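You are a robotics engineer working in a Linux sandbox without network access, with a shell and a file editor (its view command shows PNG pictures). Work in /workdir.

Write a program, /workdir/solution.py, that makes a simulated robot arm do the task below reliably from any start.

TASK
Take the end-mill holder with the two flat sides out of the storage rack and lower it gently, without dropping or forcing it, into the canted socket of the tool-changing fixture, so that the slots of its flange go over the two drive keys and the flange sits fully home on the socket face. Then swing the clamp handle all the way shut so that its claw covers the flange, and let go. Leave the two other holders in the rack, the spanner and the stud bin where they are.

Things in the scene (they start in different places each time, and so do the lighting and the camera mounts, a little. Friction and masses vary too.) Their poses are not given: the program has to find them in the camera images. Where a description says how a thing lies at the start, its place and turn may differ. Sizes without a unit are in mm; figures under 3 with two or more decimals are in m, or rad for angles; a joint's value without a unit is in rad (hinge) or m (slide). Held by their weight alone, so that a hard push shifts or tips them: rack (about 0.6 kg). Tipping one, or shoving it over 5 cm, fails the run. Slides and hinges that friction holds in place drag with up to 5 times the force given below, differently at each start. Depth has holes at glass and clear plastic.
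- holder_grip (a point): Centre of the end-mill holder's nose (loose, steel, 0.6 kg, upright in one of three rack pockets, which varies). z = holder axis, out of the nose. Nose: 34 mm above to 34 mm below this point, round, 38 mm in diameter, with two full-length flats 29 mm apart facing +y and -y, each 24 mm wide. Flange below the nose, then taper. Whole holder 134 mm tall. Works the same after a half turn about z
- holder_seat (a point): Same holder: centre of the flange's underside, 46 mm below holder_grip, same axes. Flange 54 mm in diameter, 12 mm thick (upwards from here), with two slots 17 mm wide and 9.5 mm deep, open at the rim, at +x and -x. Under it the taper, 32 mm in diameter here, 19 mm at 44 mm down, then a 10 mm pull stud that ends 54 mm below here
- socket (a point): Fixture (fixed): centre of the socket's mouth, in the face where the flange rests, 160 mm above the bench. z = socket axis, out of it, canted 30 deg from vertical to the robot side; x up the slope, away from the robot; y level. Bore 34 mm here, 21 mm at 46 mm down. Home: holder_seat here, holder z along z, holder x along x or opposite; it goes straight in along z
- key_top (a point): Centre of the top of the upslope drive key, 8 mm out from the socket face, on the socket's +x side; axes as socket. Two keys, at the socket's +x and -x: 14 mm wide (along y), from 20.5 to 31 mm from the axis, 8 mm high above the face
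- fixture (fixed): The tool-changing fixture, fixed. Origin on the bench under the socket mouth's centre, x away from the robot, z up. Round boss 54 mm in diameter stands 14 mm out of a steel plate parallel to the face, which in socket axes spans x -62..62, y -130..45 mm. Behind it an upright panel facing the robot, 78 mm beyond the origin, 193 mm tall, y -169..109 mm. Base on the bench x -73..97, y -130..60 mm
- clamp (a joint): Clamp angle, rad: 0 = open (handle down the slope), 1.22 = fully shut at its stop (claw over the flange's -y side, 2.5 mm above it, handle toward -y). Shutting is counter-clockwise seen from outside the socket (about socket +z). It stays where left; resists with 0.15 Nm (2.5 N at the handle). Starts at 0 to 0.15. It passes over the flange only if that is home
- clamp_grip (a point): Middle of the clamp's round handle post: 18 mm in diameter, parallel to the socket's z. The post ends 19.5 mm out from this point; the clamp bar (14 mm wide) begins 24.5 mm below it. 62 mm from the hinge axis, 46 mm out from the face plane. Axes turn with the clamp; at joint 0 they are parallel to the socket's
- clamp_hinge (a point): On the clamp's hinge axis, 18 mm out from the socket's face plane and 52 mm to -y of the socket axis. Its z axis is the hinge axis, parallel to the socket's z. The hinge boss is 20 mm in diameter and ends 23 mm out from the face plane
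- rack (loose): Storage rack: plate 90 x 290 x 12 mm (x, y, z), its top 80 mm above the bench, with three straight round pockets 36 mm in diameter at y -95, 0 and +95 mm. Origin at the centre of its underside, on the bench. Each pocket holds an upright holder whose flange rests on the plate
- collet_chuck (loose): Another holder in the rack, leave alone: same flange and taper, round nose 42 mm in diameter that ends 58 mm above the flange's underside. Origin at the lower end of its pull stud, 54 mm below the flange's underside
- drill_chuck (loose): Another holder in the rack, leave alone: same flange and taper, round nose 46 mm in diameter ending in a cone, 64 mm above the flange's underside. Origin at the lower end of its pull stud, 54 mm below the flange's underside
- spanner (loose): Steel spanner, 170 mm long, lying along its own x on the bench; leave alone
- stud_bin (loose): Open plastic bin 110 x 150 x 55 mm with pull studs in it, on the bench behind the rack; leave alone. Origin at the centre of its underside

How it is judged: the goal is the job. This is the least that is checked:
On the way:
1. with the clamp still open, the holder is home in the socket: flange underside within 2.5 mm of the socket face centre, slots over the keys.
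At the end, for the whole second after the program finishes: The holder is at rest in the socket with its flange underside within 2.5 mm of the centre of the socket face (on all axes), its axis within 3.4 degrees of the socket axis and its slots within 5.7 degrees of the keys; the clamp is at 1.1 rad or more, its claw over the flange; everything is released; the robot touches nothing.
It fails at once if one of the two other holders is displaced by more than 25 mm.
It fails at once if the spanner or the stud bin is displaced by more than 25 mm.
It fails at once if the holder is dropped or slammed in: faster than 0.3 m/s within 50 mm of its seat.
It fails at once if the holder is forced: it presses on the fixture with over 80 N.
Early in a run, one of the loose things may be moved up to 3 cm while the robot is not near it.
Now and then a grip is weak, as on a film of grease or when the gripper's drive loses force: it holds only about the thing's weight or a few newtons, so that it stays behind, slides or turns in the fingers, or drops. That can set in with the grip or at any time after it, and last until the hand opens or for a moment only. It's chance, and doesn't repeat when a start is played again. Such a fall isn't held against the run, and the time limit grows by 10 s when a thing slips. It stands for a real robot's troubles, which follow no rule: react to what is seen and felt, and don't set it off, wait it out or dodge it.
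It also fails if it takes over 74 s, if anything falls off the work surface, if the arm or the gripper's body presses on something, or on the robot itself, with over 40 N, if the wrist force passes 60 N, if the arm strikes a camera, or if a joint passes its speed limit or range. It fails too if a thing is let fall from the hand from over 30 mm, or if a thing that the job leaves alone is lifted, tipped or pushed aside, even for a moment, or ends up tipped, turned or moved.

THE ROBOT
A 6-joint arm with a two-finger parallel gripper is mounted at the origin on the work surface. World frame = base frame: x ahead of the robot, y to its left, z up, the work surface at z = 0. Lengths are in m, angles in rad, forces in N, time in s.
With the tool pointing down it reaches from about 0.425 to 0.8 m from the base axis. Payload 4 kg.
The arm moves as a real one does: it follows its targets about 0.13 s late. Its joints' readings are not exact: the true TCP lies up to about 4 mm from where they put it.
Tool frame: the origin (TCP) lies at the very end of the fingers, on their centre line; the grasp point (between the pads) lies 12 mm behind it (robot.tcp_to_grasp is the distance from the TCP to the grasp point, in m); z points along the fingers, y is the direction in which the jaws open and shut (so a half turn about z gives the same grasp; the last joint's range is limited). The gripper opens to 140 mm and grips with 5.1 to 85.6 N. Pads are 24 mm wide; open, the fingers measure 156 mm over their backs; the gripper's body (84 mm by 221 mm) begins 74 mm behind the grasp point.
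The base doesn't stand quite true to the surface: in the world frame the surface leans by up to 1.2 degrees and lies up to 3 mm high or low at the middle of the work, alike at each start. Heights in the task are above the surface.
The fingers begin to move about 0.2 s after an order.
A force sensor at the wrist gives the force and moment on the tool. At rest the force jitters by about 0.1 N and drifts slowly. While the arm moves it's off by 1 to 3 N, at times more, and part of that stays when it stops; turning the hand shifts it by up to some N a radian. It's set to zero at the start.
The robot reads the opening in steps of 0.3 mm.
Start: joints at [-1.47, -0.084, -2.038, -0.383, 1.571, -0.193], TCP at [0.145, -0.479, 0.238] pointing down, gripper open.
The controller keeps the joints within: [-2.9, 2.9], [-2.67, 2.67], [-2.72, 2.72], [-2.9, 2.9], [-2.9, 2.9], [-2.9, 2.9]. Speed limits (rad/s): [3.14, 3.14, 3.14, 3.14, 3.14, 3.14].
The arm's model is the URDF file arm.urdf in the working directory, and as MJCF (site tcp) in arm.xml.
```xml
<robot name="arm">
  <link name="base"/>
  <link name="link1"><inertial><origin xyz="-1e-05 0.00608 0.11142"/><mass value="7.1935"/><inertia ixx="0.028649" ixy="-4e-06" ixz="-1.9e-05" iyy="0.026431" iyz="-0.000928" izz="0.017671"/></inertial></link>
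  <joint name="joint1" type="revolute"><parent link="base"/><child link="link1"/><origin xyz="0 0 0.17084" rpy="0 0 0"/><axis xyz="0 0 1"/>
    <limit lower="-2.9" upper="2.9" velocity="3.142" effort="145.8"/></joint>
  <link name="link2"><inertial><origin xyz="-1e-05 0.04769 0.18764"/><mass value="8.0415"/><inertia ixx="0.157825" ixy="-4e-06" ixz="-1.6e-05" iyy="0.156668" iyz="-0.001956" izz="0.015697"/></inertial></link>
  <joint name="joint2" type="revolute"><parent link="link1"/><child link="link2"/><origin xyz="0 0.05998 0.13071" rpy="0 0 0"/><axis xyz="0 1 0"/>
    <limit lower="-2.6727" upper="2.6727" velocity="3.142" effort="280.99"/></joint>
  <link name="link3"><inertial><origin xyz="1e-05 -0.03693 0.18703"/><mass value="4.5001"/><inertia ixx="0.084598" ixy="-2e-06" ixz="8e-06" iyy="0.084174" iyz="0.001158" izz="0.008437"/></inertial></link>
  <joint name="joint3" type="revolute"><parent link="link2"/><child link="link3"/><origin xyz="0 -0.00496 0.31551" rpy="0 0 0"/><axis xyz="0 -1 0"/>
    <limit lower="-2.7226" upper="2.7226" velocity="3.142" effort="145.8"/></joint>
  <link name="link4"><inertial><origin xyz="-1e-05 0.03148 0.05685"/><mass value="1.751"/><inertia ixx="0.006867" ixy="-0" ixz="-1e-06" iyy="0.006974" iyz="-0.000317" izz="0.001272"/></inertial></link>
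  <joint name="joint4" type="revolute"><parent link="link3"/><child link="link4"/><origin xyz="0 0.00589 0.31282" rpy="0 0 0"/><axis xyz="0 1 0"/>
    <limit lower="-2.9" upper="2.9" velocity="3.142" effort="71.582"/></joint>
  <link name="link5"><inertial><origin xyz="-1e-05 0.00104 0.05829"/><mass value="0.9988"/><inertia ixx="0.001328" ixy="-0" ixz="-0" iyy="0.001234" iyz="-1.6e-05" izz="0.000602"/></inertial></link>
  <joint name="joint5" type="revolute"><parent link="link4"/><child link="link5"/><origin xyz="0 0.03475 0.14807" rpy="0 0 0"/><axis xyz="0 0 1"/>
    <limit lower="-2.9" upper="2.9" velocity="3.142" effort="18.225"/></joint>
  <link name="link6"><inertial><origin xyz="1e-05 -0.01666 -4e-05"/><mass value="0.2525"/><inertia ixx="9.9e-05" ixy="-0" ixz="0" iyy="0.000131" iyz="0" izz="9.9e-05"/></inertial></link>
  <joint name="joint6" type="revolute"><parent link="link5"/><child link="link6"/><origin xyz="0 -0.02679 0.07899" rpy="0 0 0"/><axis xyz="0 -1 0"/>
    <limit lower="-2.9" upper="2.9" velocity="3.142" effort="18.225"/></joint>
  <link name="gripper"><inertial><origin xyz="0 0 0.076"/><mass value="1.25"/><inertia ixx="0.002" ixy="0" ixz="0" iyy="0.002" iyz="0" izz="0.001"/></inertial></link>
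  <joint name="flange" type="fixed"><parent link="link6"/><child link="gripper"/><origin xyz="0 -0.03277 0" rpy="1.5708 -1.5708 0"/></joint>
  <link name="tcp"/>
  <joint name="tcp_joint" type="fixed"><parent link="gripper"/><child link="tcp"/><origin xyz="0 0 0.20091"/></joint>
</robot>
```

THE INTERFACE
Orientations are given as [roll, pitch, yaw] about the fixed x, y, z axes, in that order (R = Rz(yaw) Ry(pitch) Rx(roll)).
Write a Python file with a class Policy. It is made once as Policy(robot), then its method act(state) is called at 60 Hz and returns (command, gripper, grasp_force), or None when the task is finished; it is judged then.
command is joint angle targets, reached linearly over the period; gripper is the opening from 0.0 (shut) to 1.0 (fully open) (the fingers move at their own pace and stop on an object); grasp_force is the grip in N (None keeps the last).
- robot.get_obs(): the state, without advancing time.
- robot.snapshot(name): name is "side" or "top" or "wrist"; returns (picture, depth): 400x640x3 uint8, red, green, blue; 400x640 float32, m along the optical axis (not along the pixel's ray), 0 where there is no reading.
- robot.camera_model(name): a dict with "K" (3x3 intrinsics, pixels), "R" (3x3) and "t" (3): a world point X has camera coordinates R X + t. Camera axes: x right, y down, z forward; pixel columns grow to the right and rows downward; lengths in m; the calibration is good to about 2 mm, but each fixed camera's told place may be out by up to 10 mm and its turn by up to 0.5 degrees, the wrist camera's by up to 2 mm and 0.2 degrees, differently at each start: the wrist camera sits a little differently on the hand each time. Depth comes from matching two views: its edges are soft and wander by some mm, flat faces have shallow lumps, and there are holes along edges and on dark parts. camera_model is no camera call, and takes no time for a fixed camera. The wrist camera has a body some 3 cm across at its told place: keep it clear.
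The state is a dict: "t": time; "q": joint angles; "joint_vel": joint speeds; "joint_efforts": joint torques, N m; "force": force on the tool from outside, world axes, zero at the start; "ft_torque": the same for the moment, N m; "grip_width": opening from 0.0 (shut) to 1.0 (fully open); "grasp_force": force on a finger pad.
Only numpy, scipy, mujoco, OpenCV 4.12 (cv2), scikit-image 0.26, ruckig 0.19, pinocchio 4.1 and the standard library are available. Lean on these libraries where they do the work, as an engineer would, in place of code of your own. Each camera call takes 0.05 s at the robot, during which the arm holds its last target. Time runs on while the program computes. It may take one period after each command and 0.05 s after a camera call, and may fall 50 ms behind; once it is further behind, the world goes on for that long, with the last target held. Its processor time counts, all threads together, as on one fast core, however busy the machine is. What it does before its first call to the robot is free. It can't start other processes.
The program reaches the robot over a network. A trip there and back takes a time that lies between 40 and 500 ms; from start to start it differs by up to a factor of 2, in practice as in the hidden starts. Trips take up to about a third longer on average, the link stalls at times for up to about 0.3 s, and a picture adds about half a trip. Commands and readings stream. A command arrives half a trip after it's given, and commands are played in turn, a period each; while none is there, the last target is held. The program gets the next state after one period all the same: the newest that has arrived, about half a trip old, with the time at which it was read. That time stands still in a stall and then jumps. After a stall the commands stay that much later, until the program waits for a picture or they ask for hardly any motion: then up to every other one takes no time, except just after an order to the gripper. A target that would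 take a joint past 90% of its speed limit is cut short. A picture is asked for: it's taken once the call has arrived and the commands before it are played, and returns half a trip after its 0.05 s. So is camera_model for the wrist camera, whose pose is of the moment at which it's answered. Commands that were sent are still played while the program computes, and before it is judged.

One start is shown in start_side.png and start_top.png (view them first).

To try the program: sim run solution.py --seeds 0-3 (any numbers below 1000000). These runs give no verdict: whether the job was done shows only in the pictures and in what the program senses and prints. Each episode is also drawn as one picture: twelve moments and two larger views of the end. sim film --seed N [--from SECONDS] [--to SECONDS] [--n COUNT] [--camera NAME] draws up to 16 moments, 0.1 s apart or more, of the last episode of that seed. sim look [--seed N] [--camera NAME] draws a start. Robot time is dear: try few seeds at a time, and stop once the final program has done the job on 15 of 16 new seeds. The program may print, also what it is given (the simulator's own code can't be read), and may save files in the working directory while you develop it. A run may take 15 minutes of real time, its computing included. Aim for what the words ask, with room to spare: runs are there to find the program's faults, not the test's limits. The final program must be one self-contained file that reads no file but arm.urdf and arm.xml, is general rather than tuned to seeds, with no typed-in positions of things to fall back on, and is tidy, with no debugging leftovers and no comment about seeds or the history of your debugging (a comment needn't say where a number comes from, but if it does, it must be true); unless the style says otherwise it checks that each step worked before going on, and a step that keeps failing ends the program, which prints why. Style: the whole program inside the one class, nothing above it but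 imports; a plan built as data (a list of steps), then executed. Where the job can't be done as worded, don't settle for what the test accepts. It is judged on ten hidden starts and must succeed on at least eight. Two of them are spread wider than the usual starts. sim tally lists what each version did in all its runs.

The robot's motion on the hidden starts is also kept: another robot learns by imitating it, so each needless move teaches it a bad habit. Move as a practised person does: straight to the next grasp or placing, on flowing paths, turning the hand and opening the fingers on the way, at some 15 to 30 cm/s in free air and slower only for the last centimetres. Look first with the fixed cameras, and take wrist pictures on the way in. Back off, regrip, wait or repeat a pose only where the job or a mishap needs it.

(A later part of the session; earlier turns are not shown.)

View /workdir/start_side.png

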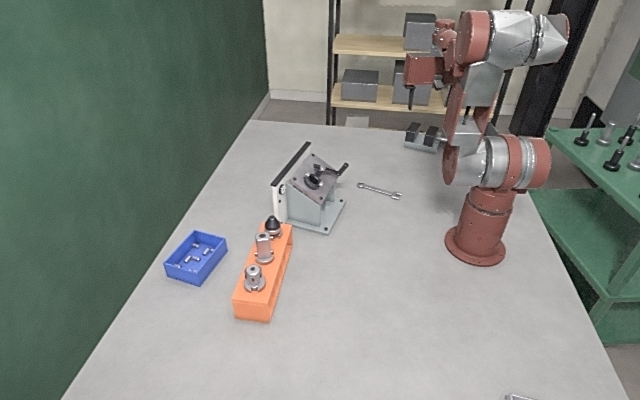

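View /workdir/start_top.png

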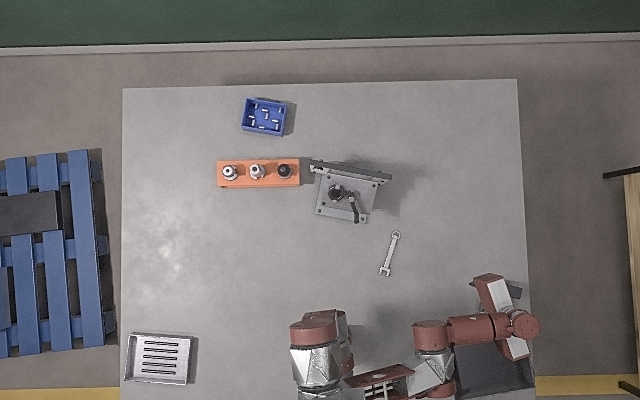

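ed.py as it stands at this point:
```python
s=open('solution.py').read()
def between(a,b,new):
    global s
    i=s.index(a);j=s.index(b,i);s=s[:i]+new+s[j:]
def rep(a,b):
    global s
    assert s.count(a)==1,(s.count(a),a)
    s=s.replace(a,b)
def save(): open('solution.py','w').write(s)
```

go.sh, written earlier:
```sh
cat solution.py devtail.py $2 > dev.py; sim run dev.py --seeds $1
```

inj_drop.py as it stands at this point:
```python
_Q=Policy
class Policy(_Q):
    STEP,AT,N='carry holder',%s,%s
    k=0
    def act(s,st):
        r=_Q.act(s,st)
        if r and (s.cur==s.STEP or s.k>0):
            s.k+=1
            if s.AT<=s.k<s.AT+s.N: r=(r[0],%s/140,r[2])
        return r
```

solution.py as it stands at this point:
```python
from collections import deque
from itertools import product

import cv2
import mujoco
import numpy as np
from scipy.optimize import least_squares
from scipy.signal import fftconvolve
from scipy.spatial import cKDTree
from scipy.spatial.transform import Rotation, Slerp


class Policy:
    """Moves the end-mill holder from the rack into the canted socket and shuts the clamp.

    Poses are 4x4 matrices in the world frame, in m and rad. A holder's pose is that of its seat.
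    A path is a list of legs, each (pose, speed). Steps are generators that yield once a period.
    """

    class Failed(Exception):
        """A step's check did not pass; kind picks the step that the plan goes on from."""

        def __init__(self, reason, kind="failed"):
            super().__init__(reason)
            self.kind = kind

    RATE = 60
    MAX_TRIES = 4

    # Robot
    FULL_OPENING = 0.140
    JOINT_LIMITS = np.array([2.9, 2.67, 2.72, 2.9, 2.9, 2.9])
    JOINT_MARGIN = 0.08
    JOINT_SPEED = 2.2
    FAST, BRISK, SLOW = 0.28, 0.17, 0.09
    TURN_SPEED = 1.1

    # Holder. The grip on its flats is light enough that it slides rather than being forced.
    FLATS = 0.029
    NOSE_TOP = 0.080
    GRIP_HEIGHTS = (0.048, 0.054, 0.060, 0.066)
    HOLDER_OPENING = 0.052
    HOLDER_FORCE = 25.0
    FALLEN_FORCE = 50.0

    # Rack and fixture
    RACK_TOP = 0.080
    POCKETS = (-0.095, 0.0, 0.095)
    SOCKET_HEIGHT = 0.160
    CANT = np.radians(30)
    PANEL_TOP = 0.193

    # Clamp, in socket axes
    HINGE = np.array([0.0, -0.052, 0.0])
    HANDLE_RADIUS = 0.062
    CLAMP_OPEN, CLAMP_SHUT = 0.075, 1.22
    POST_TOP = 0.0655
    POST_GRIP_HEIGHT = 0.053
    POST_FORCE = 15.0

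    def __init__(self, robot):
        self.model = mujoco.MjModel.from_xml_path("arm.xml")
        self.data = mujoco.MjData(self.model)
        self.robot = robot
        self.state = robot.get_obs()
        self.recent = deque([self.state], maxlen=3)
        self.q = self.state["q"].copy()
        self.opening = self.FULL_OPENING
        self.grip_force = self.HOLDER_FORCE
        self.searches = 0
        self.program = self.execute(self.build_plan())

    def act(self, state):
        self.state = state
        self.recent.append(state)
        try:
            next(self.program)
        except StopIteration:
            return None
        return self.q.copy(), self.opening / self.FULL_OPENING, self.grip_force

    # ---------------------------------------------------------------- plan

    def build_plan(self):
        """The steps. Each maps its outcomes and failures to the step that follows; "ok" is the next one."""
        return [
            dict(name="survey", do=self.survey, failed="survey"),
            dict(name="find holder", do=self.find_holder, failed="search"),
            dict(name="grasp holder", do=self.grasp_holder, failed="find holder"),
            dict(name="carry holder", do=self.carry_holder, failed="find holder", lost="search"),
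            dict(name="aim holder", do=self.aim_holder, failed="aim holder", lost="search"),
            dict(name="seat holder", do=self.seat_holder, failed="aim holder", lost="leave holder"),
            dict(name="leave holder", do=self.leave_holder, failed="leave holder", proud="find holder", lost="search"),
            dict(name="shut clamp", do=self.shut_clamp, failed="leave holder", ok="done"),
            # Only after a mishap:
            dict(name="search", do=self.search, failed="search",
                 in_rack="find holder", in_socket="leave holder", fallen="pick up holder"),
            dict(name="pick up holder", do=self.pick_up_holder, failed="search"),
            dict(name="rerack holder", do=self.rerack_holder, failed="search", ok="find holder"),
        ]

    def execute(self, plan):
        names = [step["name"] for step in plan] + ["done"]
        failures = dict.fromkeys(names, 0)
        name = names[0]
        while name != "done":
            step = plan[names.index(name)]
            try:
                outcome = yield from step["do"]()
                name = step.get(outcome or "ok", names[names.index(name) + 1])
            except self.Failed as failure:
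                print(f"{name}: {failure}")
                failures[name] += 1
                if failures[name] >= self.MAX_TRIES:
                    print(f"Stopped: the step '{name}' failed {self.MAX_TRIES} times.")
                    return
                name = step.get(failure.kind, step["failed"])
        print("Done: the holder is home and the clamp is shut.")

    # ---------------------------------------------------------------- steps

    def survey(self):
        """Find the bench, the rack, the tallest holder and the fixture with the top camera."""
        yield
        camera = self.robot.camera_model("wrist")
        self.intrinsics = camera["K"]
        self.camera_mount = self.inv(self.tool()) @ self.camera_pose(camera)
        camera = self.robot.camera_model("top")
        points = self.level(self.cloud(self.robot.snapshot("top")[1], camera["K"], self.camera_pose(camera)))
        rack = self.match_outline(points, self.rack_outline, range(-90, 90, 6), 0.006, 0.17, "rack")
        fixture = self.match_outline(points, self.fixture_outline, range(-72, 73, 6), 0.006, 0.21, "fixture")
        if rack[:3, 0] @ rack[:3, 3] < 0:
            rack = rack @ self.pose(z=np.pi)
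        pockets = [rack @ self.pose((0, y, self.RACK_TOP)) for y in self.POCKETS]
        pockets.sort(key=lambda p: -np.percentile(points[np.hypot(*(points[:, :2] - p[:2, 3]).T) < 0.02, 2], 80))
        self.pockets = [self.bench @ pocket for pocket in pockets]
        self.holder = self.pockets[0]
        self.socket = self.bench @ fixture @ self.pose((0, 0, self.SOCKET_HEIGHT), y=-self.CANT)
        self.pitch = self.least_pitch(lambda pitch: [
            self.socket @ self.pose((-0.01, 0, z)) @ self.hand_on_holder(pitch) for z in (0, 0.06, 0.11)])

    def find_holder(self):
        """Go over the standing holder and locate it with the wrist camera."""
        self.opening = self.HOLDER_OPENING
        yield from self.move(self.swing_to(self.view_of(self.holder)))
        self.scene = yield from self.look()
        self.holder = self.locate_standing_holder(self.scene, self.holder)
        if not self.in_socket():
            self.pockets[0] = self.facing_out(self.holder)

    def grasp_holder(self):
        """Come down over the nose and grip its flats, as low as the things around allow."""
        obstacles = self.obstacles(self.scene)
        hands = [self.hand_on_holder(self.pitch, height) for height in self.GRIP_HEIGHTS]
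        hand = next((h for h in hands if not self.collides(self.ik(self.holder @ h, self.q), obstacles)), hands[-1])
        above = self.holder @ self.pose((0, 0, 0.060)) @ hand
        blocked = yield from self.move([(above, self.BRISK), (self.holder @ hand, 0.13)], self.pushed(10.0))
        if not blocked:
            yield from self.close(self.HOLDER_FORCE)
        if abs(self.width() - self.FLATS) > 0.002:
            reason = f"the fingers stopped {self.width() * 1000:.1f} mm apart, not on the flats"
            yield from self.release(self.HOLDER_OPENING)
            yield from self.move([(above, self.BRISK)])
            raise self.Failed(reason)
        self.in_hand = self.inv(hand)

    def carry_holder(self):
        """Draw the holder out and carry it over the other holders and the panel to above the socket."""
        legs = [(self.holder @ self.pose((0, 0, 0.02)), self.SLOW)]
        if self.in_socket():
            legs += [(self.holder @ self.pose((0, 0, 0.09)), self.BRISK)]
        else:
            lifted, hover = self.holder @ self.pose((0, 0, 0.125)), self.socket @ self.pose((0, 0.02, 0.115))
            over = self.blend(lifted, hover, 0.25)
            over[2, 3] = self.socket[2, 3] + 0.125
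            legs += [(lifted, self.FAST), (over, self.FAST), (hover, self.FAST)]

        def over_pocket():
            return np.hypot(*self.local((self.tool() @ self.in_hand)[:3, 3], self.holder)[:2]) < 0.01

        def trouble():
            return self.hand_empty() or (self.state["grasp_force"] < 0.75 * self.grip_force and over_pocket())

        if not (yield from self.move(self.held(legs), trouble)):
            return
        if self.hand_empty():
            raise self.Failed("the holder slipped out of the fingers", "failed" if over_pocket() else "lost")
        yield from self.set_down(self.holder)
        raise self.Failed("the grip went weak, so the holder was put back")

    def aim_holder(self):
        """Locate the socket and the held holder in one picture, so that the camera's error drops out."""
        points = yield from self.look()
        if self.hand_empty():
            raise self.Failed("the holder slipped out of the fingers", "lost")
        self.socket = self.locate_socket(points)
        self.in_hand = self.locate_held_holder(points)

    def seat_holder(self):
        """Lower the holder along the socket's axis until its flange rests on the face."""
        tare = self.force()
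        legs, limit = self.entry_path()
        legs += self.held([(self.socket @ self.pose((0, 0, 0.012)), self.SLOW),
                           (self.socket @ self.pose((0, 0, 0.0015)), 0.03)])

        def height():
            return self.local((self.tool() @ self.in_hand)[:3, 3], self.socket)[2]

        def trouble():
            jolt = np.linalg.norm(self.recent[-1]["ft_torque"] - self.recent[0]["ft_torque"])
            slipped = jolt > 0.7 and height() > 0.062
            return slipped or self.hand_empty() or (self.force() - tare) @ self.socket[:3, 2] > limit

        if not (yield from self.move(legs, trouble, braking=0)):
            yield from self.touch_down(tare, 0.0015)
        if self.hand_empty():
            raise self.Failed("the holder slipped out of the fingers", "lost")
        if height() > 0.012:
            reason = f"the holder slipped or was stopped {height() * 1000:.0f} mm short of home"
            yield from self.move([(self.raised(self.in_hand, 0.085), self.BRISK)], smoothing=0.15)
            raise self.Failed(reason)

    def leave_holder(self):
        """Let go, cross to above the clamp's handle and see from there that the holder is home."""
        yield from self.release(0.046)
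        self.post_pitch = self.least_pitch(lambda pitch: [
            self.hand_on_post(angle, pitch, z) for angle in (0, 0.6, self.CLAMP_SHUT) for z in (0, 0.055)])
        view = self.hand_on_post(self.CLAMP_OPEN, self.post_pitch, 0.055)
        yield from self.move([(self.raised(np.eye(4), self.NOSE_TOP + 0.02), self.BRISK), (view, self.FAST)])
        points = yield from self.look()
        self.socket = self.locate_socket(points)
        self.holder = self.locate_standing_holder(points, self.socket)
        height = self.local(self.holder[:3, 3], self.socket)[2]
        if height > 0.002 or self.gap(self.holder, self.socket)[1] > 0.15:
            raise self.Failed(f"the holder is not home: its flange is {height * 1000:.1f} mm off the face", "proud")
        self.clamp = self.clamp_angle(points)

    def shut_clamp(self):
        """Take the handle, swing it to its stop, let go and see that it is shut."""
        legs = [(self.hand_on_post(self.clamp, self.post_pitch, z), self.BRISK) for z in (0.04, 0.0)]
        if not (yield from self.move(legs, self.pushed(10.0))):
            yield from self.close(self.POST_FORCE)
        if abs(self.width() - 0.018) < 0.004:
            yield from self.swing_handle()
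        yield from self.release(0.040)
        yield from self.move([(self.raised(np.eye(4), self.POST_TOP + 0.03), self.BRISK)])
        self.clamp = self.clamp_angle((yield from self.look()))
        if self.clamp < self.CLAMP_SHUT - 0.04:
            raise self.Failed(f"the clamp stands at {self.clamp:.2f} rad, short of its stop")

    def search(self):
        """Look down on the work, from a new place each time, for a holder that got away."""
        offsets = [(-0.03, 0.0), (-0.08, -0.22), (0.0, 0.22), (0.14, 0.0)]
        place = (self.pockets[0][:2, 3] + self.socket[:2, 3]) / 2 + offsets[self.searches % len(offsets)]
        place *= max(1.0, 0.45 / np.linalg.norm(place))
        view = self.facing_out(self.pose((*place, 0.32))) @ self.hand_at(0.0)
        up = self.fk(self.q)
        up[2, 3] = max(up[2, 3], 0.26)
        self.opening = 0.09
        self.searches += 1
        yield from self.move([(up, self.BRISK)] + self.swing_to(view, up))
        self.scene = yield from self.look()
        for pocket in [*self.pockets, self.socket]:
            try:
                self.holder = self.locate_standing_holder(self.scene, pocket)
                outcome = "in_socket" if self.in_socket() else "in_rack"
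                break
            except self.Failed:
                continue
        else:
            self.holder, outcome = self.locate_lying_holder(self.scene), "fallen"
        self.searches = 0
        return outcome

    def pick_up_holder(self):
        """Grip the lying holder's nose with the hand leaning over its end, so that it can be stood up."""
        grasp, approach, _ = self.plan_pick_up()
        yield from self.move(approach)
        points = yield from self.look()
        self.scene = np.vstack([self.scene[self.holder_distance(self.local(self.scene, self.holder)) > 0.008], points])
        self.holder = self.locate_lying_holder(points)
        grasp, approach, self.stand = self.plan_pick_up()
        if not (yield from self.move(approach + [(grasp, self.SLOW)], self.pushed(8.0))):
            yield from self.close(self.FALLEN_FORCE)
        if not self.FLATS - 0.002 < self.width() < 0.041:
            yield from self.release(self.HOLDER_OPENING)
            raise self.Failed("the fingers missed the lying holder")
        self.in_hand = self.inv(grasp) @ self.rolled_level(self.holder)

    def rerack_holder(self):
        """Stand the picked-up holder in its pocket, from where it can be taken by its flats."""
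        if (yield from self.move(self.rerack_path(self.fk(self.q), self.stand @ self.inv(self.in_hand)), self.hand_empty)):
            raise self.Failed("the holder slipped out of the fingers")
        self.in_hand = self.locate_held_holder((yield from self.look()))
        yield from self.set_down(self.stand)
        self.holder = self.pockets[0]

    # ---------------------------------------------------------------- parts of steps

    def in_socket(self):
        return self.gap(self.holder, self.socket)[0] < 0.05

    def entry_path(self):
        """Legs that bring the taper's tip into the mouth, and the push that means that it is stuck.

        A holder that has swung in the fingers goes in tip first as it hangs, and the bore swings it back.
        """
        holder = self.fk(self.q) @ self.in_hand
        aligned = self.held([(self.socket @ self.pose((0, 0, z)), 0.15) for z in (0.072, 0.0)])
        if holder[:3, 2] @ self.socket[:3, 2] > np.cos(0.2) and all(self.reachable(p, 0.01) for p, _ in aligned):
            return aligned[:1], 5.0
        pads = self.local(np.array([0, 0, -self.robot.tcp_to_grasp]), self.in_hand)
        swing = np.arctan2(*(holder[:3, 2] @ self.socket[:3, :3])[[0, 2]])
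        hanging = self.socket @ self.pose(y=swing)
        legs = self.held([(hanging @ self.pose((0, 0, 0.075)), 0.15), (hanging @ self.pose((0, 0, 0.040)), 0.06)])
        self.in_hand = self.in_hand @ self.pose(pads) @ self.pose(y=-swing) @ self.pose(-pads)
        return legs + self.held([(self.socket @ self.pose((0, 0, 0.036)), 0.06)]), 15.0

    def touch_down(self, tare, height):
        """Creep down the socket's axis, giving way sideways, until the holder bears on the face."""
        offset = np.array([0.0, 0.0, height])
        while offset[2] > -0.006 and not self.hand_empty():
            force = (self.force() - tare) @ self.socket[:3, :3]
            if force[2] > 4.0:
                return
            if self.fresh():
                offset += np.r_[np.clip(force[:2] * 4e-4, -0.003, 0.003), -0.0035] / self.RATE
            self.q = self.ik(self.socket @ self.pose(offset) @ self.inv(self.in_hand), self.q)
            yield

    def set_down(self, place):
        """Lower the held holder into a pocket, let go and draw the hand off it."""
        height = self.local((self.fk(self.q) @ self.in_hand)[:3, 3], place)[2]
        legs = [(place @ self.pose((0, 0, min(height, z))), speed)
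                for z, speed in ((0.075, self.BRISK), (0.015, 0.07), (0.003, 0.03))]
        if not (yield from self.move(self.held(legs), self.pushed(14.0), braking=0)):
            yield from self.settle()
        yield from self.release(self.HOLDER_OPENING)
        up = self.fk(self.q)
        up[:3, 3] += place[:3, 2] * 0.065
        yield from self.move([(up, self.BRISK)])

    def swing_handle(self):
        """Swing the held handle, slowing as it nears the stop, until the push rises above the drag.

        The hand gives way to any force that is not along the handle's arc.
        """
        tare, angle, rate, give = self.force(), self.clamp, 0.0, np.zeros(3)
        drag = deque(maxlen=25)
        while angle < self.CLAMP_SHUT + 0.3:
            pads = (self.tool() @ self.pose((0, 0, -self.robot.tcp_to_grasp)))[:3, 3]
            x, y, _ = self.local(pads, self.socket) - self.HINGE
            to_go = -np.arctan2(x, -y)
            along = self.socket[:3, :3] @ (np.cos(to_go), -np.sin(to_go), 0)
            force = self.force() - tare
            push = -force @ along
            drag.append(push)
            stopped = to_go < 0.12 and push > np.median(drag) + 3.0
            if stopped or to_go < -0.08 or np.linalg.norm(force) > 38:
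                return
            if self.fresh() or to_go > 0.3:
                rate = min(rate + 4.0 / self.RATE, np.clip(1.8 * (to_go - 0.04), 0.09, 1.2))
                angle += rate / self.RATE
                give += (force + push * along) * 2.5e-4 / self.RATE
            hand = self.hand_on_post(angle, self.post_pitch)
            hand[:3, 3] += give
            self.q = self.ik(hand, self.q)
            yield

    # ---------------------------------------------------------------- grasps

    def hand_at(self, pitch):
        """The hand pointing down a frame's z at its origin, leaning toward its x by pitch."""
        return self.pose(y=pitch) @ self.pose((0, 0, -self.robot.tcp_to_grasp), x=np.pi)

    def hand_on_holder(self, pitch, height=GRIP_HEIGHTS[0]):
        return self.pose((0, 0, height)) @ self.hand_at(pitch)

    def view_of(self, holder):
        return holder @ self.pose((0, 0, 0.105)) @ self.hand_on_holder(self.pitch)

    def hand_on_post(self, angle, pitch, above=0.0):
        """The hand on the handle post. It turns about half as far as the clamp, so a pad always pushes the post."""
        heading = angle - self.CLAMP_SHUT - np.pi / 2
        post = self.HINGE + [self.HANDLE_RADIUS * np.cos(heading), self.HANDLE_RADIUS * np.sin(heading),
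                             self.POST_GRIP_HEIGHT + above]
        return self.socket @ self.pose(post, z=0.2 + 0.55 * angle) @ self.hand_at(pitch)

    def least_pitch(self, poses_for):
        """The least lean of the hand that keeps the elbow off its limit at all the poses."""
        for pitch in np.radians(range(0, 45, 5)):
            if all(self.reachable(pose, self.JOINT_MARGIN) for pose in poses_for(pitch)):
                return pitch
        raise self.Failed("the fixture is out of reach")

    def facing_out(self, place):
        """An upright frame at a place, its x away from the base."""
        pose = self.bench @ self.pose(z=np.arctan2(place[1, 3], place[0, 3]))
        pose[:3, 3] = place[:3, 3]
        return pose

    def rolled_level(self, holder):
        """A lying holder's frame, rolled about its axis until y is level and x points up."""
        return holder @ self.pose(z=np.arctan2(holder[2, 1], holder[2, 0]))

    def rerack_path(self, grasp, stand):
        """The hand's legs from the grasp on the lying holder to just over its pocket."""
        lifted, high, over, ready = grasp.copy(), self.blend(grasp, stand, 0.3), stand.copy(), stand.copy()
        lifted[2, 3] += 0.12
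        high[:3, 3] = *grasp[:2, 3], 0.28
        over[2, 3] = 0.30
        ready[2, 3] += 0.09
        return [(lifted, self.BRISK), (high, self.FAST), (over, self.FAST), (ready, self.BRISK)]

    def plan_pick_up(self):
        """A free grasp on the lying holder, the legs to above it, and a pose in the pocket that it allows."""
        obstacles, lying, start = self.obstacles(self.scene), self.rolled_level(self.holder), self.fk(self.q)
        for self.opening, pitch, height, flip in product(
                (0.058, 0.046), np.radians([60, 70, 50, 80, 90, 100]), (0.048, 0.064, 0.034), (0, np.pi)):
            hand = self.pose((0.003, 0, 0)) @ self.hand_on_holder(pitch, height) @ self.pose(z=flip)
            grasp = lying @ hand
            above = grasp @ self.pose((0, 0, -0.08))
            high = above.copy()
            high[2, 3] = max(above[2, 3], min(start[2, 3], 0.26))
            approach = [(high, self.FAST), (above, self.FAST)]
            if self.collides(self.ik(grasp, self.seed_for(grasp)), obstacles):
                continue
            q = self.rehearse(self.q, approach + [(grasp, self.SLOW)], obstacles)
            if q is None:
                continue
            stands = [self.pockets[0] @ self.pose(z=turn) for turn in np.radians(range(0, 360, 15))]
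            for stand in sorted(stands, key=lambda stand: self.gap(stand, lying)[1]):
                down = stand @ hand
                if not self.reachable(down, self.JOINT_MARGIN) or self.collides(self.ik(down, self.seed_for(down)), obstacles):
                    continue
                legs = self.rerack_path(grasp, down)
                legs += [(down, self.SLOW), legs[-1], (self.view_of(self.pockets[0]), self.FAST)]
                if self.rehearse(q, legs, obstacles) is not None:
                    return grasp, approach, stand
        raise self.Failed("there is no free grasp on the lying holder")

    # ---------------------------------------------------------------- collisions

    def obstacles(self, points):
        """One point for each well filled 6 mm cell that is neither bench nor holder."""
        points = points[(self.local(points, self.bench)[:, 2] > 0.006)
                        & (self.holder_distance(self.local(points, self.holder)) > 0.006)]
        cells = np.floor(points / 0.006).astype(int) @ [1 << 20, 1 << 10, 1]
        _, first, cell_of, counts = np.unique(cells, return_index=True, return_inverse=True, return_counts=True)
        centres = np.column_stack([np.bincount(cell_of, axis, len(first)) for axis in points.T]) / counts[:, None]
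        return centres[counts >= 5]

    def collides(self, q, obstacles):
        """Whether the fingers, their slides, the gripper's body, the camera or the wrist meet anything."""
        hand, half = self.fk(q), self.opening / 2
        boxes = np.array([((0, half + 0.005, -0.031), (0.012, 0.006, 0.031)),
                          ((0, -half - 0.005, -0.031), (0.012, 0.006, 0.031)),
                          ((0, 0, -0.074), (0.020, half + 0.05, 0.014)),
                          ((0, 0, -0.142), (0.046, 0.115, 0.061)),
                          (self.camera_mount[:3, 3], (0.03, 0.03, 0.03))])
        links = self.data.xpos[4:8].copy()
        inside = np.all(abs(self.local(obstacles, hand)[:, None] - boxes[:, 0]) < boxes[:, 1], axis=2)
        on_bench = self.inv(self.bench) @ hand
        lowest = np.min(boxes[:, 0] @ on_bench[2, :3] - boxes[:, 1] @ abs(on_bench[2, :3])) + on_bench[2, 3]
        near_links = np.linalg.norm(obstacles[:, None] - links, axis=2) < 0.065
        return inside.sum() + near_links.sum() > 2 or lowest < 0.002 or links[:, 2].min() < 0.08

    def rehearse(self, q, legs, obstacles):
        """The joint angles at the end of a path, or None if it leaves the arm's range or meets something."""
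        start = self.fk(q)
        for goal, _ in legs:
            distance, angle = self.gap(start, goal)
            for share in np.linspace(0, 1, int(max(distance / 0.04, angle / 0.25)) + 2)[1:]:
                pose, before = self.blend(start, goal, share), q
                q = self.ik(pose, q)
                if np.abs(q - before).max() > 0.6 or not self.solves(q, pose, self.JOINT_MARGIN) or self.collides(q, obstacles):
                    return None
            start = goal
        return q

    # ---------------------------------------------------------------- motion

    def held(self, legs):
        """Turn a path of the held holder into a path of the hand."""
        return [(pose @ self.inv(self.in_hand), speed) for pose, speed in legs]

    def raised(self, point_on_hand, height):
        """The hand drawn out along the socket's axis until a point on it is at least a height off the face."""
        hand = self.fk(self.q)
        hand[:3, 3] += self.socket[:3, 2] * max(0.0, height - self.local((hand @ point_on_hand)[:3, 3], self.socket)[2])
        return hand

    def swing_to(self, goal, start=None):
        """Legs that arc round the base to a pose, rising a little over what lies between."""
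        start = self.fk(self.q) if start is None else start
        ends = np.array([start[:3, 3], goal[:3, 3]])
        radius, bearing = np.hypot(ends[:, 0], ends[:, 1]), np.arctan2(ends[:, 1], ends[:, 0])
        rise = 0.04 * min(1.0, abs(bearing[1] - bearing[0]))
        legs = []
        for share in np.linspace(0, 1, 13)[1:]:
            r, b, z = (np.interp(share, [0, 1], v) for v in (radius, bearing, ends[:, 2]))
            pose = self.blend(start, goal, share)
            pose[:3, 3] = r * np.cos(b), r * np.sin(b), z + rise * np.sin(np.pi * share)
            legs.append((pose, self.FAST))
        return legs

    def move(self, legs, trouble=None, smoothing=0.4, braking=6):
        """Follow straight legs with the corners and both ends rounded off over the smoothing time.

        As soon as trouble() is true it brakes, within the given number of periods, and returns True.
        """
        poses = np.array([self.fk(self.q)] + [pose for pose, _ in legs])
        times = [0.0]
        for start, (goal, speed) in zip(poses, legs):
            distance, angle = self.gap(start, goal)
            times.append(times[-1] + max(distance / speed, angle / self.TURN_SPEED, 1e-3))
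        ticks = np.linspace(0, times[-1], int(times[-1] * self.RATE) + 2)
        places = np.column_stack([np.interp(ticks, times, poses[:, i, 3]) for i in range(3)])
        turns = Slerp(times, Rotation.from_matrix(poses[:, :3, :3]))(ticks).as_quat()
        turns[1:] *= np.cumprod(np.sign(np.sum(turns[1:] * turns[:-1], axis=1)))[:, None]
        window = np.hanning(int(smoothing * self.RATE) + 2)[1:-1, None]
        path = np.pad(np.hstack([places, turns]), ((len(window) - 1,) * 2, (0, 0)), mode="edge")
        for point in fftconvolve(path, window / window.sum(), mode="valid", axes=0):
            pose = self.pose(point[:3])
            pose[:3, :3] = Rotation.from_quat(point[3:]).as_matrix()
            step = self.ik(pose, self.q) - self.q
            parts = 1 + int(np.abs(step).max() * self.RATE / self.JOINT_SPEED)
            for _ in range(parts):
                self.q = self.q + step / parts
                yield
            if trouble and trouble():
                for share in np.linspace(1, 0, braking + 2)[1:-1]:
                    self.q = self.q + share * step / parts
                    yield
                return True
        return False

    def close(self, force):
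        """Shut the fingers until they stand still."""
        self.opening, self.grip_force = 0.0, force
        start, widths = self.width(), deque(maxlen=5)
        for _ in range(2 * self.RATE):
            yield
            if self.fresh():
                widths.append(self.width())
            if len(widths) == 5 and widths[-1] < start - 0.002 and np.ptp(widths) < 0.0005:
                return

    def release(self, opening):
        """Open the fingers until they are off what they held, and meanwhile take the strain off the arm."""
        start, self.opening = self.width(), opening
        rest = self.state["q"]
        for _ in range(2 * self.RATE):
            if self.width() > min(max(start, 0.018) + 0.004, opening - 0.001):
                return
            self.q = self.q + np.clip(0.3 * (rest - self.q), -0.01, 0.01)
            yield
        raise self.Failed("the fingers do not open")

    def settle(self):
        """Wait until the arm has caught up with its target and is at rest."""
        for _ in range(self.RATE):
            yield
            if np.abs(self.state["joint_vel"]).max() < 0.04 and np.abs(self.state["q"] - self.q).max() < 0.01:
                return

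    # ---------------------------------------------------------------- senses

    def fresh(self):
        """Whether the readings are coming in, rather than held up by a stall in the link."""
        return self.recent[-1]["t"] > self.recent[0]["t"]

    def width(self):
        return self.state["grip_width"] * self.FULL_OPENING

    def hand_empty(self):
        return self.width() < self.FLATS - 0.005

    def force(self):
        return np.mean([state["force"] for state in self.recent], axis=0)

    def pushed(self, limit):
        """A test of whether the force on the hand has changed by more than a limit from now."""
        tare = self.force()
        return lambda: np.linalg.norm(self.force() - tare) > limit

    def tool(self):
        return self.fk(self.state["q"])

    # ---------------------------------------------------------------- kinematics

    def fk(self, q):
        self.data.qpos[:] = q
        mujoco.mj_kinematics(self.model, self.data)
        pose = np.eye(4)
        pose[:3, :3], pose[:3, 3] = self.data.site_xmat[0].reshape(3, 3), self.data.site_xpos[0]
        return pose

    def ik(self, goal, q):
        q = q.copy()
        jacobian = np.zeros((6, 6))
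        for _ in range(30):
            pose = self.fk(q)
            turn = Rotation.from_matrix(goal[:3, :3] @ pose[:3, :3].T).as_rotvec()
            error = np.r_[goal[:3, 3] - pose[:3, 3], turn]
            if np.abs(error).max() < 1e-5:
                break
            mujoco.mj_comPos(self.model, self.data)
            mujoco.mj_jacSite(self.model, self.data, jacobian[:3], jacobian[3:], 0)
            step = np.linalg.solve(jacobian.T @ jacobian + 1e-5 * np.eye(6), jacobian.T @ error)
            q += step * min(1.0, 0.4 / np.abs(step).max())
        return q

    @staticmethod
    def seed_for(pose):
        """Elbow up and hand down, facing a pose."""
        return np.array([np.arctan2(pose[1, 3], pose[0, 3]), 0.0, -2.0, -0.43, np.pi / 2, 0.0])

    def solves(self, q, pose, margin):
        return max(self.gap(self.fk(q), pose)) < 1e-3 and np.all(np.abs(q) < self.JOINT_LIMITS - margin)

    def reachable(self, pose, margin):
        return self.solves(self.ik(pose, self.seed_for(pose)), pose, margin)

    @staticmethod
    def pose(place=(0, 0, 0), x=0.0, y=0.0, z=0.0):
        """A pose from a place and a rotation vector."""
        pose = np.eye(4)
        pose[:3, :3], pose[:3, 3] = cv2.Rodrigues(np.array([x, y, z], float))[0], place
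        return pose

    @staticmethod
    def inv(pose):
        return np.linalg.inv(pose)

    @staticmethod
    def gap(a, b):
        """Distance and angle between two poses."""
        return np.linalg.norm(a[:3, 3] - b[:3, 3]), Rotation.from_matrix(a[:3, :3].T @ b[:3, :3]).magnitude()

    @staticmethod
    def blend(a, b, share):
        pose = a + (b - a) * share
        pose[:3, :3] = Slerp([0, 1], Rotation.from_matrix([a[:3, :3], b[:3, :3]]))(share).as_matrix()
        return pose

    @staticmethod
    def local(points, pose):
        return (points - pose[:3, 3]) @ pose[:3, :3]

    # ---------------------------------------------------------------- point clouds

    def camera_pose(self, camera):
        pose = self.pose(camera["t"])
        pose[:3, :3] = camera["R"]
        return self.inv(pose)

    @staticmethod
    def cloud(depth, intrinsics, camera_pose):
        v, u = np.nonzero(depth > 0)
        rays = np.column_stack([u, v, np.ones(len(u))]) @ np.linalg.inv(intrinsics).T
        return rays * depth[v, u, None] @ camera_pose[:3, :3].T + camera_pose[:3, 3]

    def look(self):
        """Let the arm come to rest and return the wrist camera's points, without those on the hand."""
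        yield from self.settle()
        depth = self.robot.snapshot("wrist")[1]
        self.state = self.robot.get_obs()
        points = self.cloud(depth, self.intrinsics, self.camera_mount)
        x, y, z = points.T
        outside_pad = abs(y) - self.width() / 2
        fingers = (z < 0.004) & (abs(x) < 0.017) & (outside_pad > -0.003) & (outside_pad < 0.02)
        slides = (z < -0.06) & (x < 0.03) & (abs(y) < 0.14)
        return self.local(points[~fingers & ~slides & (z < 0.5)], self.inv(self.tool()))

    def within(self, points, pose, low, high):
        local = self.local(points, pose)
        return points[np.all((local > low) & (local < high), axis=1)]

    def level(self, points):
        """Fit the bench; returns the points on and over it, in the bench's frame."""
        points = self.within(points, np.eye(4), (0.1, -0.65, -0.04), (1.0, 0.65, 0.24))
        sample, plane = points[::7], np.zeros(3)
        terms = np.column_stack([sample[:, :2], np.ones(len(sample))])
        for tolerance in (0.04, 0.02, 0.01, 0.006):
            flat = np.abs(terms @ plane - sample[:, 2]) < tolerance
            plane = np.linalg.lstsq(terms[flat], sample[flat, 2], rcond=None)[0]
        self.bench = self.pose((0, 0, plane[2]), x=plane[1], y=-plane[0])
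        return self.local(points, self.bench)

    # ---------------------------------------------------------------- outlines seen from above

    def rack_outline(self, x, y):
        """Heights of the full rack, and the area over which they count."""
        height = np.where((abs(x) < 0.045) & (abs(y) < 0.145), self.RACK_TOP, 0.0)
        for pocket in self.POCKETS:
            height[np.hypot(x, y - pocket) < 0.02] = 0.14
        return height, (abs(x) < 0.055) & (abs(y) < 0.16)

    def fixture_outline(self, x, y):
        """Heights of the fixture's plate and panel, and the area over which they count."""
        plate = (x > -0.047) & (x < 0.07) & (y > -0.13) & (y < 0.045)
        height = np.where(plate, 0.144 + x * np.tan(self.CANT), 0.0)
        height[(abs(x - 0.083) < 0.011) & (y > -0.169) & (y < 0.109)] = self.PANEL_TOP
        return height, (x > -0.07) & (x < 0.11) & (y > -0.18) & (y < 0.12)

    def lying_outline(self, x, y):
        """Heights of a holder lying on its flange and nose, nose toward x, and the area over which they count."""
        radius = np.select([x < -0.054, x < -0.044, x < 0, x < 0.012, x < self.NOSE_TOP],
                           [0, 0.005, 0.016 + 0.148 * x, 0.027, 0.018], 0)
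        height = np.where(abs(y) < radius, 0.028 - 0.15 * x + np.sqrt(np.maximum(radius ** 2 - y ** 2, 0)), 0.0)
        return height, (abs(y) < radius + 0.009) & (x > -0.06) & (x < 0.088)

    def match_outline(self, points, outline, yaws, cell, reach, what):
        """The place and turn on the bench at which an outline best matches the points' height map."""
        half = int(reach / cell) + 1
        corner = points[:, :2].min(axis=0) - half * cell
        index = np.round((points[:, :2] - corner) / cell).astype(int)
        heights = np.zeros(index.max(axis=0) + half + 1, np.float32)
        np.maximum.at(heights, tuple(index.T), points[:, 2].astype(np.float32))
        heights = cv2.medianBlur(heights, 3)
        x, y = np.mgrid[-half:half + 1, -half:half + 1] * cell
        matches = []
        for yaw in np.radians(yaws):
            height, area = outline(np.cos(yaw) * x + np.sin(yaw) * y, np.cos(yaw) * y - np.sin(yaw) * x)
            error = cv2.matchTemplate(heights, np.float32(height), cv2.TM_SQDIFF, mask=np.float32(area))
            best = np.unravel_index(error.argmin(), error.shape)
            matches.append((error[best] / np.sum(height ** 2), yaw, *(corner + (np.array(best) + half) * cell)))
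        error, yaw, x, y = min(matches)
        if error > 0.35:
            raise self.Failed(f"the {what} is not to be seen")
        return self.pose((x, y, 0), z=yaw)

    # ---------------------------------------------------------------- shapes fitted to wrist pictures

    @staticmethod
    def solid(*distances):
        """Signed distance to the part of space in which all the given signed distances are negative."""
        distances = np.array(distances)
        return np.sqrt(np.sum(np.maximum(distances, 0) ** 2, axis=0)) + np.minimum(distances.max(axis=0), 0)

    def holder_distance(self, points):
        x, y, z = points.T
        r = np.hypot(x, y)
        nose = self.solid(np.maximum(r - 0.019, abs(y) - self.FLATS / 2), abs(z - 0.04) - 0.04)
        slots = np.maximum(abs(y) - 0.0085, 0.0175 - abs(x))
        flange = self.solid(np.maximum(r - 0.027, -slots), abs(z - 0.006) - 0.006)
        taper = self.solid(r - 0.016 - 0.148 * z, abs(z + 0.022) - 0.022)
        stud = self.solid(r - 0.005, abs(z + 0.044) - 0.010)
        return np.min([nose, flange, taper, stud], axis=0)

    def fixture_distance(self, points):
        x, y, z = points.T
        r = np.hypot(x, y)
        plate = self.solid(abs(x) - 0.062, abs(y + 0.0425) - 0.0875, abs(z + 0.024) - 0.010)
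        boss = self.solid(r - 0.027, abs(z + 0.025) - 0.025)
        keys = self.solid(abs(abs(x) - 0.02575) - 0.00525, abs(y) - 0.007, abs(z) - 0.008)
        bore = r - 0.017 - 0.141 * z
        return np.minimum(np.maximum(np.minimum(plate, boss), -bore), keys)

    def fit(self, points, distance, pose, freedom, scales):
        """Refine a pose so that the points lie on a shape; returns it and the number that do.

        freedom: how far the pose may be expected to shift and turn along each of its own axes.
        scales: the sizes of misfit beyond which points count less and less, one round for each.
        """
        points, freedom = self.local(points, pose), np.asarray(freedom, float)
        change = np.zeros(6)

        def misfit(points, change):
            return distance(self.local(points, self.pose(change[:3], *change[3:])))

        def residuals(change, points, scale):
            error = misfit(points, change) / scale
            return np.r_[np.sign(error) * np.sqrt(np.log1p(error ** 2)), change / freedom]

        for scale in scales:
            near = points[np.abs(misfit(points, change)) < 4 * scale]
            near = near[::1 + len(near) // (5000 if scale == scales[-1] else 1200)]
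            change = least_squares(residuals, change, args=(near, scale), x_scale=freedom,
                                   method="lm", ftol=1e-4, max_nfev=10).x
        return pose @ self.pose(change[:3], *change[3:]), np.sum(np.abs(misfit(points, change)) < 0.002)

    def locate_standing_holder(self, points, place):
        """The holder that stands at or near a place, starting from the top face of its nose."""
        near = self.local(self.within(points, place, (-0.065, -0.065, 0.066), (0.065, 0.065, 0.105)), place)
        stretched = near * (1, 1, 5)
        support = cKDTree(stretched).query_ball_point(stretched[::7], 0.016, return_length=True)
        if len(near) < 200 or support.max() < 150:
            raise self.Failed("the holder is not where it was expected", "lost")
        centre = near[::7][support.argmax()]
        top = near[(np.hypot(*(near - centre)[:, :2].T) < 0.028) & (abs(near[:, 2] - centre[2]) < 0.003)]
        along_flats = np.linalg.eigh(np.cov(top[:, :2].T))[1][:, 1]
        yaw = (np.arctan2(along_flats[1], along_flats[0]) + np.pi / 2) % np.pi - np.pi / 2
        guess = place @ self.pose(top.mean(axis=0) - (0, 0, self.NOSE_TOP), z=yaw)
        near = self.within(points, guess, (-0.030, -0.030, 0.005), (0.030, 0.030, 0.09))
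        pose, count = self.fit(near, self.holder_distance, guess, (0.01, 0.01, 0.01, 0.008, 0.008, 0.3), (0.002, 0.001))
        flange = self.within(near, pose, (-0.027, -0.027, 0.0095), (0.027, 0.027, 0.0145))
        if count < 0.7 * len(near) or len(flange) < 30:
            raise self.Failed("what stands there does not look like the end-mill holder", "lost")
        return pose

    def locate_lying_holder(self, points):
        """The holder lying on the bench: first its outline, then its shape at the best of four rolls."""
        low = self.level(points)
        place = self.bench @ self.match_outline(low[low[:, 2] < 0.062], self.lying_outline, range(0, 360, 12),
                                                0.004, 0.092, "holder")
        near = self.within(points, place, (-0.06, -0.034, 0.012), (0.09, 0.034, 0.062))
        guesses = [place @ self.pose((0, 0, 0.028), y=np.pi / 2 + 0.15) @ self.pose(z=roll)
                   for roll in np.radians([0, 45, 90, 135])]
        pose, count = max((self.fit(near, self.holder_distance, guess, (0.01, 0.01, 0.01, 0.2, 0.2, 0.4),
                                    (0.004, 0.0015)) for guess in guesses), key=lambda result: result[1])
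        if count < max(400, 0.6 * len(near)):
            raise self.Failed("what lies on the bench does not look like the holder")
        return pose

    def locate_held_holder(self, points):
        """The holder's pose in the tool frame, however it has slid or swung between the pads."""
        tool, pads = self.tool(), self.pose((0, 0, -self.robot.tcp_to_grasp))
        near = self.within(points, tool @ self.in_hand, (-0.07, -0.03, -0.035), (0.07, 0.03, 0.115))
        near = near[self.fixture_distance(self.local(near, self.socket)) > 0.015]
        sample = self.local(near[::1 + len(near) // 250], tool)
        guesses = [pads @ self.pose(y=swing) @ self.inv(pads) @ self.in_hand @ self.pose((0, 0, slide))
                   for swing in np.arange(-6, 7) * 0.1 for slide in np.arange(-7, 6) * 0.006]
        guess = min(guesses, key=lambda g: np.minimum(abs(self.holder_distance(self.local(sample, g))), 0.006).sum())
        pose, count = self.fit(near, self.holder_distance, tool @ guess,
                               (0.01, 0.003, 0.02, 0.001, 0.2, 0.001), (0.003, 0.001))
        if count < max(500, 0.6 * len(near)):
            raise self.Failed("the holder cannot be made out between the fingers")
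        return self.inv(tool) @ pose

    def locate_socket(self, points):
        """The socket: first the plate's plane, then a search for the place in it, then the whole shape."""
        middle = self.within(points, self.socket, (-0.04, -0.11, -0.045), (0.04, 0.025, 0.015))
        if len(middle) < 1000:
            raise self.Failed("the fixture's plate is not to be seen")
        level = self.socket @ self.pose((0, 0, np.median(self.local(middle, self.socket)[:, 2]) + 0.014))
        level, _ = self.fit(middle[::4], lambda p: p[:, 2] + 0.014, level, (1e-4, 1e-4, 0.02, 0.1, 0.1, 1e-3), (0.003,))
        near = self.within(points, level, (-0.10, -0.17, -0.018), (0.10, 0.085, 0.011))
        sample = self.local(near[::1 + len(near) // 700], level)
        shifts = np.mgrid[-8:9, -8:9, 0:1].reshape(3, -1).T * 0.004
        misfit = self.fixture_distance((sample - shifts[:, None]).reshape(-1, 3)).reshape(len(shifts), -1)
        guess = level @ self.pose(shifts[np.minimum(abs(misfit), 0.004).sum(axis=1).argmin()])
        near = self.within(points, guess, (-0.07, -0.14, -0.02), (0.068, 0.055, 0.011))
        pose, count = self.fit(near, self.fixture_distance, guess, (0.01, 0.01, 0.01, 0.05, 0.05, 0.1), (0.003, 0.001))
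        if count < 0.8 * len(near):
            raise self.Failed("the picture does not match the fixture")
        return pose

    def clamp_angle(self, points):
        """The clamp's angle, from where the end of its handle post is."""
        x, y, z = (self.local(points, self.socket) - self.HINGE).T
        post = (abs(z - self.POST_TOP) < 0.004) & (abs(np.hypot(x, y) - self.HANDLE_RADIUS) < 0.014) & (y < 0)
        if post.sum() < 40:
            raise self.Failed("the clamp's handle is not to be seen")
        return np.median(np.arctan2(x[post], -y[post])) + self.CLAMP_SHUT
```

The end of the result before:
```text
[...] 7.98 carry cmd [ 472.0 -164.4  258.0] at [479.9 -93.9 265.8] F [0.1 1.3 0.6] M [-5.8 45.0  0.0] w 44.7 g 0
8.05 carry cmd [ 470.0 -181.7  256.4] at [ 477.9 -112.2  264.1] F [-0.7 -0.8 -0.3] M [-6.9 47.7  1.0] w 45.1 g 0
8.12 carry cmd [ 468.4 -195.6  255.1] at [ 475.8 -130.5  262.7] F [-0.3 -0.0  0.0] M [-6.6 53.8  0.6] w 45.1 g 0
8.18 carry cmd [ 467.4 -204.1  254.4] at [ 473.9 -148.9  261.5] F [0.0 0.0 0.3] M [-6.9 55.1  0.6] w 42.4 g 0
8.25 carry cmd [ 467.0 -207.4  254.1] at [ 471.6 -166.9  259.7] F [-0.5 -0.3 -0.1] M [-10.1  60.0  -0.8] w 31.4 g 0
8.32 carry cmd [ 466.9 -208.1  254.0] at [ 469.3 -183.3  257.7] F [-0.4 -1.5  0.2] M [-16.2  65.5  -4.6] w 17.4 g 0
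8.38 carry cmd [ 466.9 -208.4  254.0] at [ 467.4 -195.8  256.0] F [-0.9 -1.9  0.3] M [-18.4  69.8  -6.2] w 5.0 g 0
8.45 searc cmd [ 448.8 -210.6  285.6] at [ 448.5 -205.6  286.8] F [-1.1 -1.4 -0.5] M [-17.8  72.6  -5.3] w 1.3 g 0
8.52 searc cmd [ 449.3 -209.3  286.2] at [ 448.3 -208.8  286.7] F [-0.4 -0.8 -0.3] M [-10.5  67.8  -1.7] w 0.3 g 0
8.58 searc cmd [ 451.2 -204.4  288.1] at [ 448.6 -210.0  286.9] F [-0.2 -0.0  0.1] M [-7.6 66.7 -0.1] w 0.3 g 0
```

```bash
cd /workdir; python - <<'E'
from ed import *
rep('''        outside_pad = abs(y) - self.width() / 2
        fingers = (z < 0.004) & (abs(x) < 0.017) & (outside_pad > -0.003) & (outside_pad < 0.02)
        slides = (z < -0.06) & (x < 0.03) & (abs(y) < 0.14)
        return self.local(points[~fingers & ~slides & (z < 0.5)], self.inv(self.tool()))''',
'''        half = self.width() / 2
        fingers = (z < 0.008) & (abs(x + 0.002) < 0.02) & (abs(y) > half - 0.003) & (abs(y) < half + 0.06)
        body = (z < -0.06) & (x < 0.04) & (abs(y) < 0.15)
        return self.local(points[~fingers & ~body & (z < 0.5)], self.inv(self.tool()))''')
rep("0.75 * self.grip_force","0.85 * self.grip_force")
save()
E
cat > off.py <<'E'
import numpy as np,pickle,glob
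from solution import Policy
np.set_printoptions(precision=0,suppress=True,linewidth=170)
class R:
    tcp_to_grasp=.0115
    def get_obs(s):return s.o
    def snapshot(s,n):return s.im
def run(g):
    try:
        while 1:next(g)
    except StopIteration as e:return e.value
def load(L):
    r=R();r.o=L['state'];r.im=L['im'];s=Policy(r)
    for k,v in L.items():
        if isinstance(v,np.ndarray):setattr(s,k,v.copy() if v.ndim else float(v))
    return s,run(s.look())
if __name__=='__main__':
  for f in sorted(glob.glob('data/r*.pkl')):
    L=pickle.load(open(f,'rb'))['looks'][0];s,P=load(L)
    s.holder=s.locate_standing_holder(P,s.holder);ob=s.obstacles(P);s.opening=.052
    c=[bool(s.collides(s.ik(s.holder@s.hand_on_holder(s.pitch,h),s.q),ob)) for h in s.GRIP_HEIGHTS]
    l=s.local(ob,s.tool());near=l[(l[:,2]<.04)&(abs(l[:,1])<.15)]
    print(f,c,len(ob),len(near),near[:5]*1000)
E
python off.py
```

```text
data/r001f9c.pkl [False, False, False, False] 1773 0 []
data/r0e1c80.pkl [False, False, False, False] 2697 0 []
data/r117946.pkl [False, False, False, False] 2235 0 []
data/r1a4598.pkl [False, False, False, False] 5086 0 []
data/r213328711.pkl [False, False, False, False] 3765 0 []
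data/r213328725.pkl [False, False, False, False] 1718 1 [[  6. -38.  10.]]
data/r213575016.pkl [False, False, False, False] 1686 0 []
data/r213575017.pkl [False, False, False, False] 1733 1 [[ -5. -98. -49.]]
data/r213575021.pkl [False, False, False, True] 1645 2 [[ -7. -32.  10.]
 [  5.  35.  10.]]
data/r2a86d4.pkl [False, False, False, False] 2753 50 [[ 51. 122.  36.]
 [ 52. 110.  32.]
 [ 51. 105.  36.]
 [ 52. 104.  31.]
 [ 51.  98.  36.]]
data/r3bbf07.pkl [False, False, False, False] 2497 0 []
data/ra71031.pkl [False, False, False, False] 2084 0 []
data/raae5d5.pkl [False, False, False, False] 2675 0 []
data/rb09faf.pkl [False, False, False, False] 2433 0 []
data/rb2d14e.pkl [True, True, True, True] 1649 6 [[ -6. -23. -33.]
 [ -3. -23. -37.]
 [ -1. -23. -38.]
 [  8. -23. -33.]
 [  9. -23. -38.]]
data/rbbaca0.pkl [False, False, False, False] 2244 1 [[ -3. -26. -57.]]
```

```bash
cd /workdir; python - <<'E'
from ed import *
rep('''        half = self.width() / 2
        fingers = (z < 0.008) & (abs(x + 0.002) < 0.02) & (abs(y) > half - 0.003) & (abs(y) < half + 0.06)
''','''        between = self.width() / 2 - 0.003 if self.opening == 0 else 0.0
        fingers = (z < 0.015) & (abs(x) < 0.022) & (abs(y) >= between) & (abs(y) < self.width() / 2 + 0.06)
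''')
save()
E
python off.py | grep -c True
cat > inj_weak.py <<'E'
_Q=Policy
class Policy(_Q):
    k=0;over=False
    def act(s,st):
        r=_Q.act(s,st)
        if s.cur=='leave holder': s.over=True
        if r and (s.cur=='carry holder' or s.k>0) and not s.over:
            s.k+=1
            if s.k>70: r=(r[0],r[1],5.1)
        return r
E
sh go.sh 14-15 inj_weak.py | grep -v drawn;  printf "$(cat inj_drop.py)\n" 105 3 30 > inj.py; sh go.sh 16-17 inj.py
```

```text
0
seed 14: ran (20.91 s, 0.37 s of it while the program computed)
  peaks (forces smoothed over 0.04 s; joint_speed as a share of its limit): {'wrist_N': 7.47, 'joint_speed': 0.28}
  printed:
    0.00 survey
    0.00 find holder
         standing [-5.9 -8.1 -4.4  0.3  0.3 16.9]
    4.01 grasp holder
         width 28.7
    5.78 carry holder
    carry holder: the holder slipped out of the fingers
    6.61 find holder
         standing [-1.1 -0.4 -0.3 -0.   0.1 -0.5]
    7.42 grasp holder
         width 29.0
    9.18 carry holder
    carry holder: the grip went weak, so the holder was put back
    10.85 find holder
         standing [ 0.3 -1.3  0.6 -0.2  0.   0.1]
    11.84 grasp holder
         width 28.7
    13.49 carry holder
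    carry holder: the grip went weak, so the holder was put back
    15.18 find holder
         standing [ 0.6 -0.6  0.   0.1 -0.1  0.1]
    16.13 grasp holder
         width 29.0
    17.84 carry holder
    carry holder: the grip went weak, so the holder was put back
    Stopped: the step 'carry holder' failed 4 times.
    tag e6c2bb socket [ 651.2 -202.4  159.1] pitch 0.0 0.0
    Fmax [('surve', 0), ('find ', 3), ('grasp', 10), ('carry', 5), ('find ', 3), ('grasp', 11), ('carry', 3), ('find ', 2), ('grasp', 9), ('carry', 4), ('find ', 2), ('grasp', 8), ('carry', 8)]
seed 15: ran (19.77 s, 0.41 s of it while the program computed)
  peaks (forces smoothed over 0.04 s; joint_speed as a share of its limit): {'wrist_N': 24.87, 'joint_speed': 0.38}
  printed:
    0.00 survey
    0.00 find holder
         standing [-4.6 -6.4 -4.8 -0.1  0.  19.8]
    3.73 grasp holder
         width 29.0
    5.47 carry holder
    7.54 aim holder
         socket moved [-3.3 -2.1 -4.  -1.1  0.2 -2. ]
         in hand moved [-19.8   0.8  -5.    0.   17.4  -0. ]
    8.22 seat holder
    11.13 leave holder
         socket moved [ 0.6 -0.5 -0.1  0.1 -0.   0.3]
         standing [-1.2  0.5 -0.  -0.1 -0.  -0.1]
         clamp 0.132
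    12.94 shut clamp
         width 17.7
         clamp 1.242
    Done: the holder is home and the clamp is shut.
    tag fcb591 socket [ 567.8 -145.8  153.9] pitch 0.0 0.0
    Fmax [('surve', 0), ('find ', 2), ('grasp', 4), ('carry', 10), ('aim h', 7), ('seat ', 6), ('leave', 6), ('shut ', 26)]
2 run
seed 16: ran (20.22 s, 0.55 s of it while the program computed)
  peaks (forces smoothed over 0.04 s; joint_speed as a share of its limit): {'wrist_N': 21.95, 'joint_speed': 0.36}
  printed:
    0.00 survey
    0.00 find holder
         standing [ -1.7   6.2  -1.3  -0.4   0.4 -12. ]
    4.24 grasp holder
         width 28.7
    5.93 carry holder
    8.20 aim holder
         socket moved [ 0.7  8.8 -7.2  1.1  0.3  0.3]
         in hand moved [-11.5  -0.7 -18.5  -0.    2.4  -0. ]
    8.57 seat holder
    seat holder: the holder slipped or was stopped 98 mm short of home
    9.31 aim holder
         socket moved [ 0.2 -0.3  0.2 -0.1 -0.1  0.6]
         in hand moved [-5.5 -0.1 -3.3 -0.   2.4  0. ]
    9.74 seat holder
    12.03 leave holder
         socket moved [ 0.1 -0.5 -0.3  0.1 -0.   0.2]
         standing [-1.   0.4  0.3 -0.1 -0.1 -0.1]
         clamp 0.135
    13.77 shut clamp
         width 17.7
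         clamp 1.258
    Done: the holder is home and the clamp is shut.
    tag b01190 socket [ 654.7 -127.1  152.8] pitch 0.0 0.0
    Fmax [('surve', 0), ('find ', 2), ('grasp', 4), ('carry', 9), ('aim h', 6), ('seat ', 7), ('aim h', 8), ('seat ', 6), ('leave', 5), ('shut ', 22)]
seed 17: ran (18.72 s, 0.33 s of it while the program computed)
  peaks (forces smoothed over 0.04 s; joint_speed as a share of its limit): {'wrist_N': 37.22, 'joint_speed': 0.38}
  printed:
    0.00 survey
    0.00 find holder
         standing [  8.1 -11.1   3.   -0.4   0.3   5.4]
    3.85 grasp holder
         width 28.7
    5.48 carry holder
    7.58 aim holder
         socket moved [10.1 -8.3 -2.1  1.1  0.1  1.6]
         in hand moved [-15.   -1.1 -18.4  -0.1   3.8   0. ]
    8.24 seat holder
    10.75 leave holder
         socket moved [ 0.9 -0.1  0.1  0.1 -0.1  0.6]
         standing [-1.3  0.6  0.1 -0.  -0.1 -0.8]
         clamp 0.047
    12.51 shut clamp
         width 17.7
         clamp 1.242
    Done: the holder is home and the clamp is shut.
    tag 6b2a09 socket [ 547.5 -170.8  154.2] pitch 0.0 0.0
    Fmax [('surve', 0), ('find ', 3), ('grasp', 5), ('carry', 13), ('aim h', 15), ('seat ', 8), ('leave', 7), ('shut ', 38)]
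seed 16 drawn, picture: /workdir/pics/film_33_16.png
seed 17 drawn, picture: /workdir/pics/film_33_17.png
2 run
```

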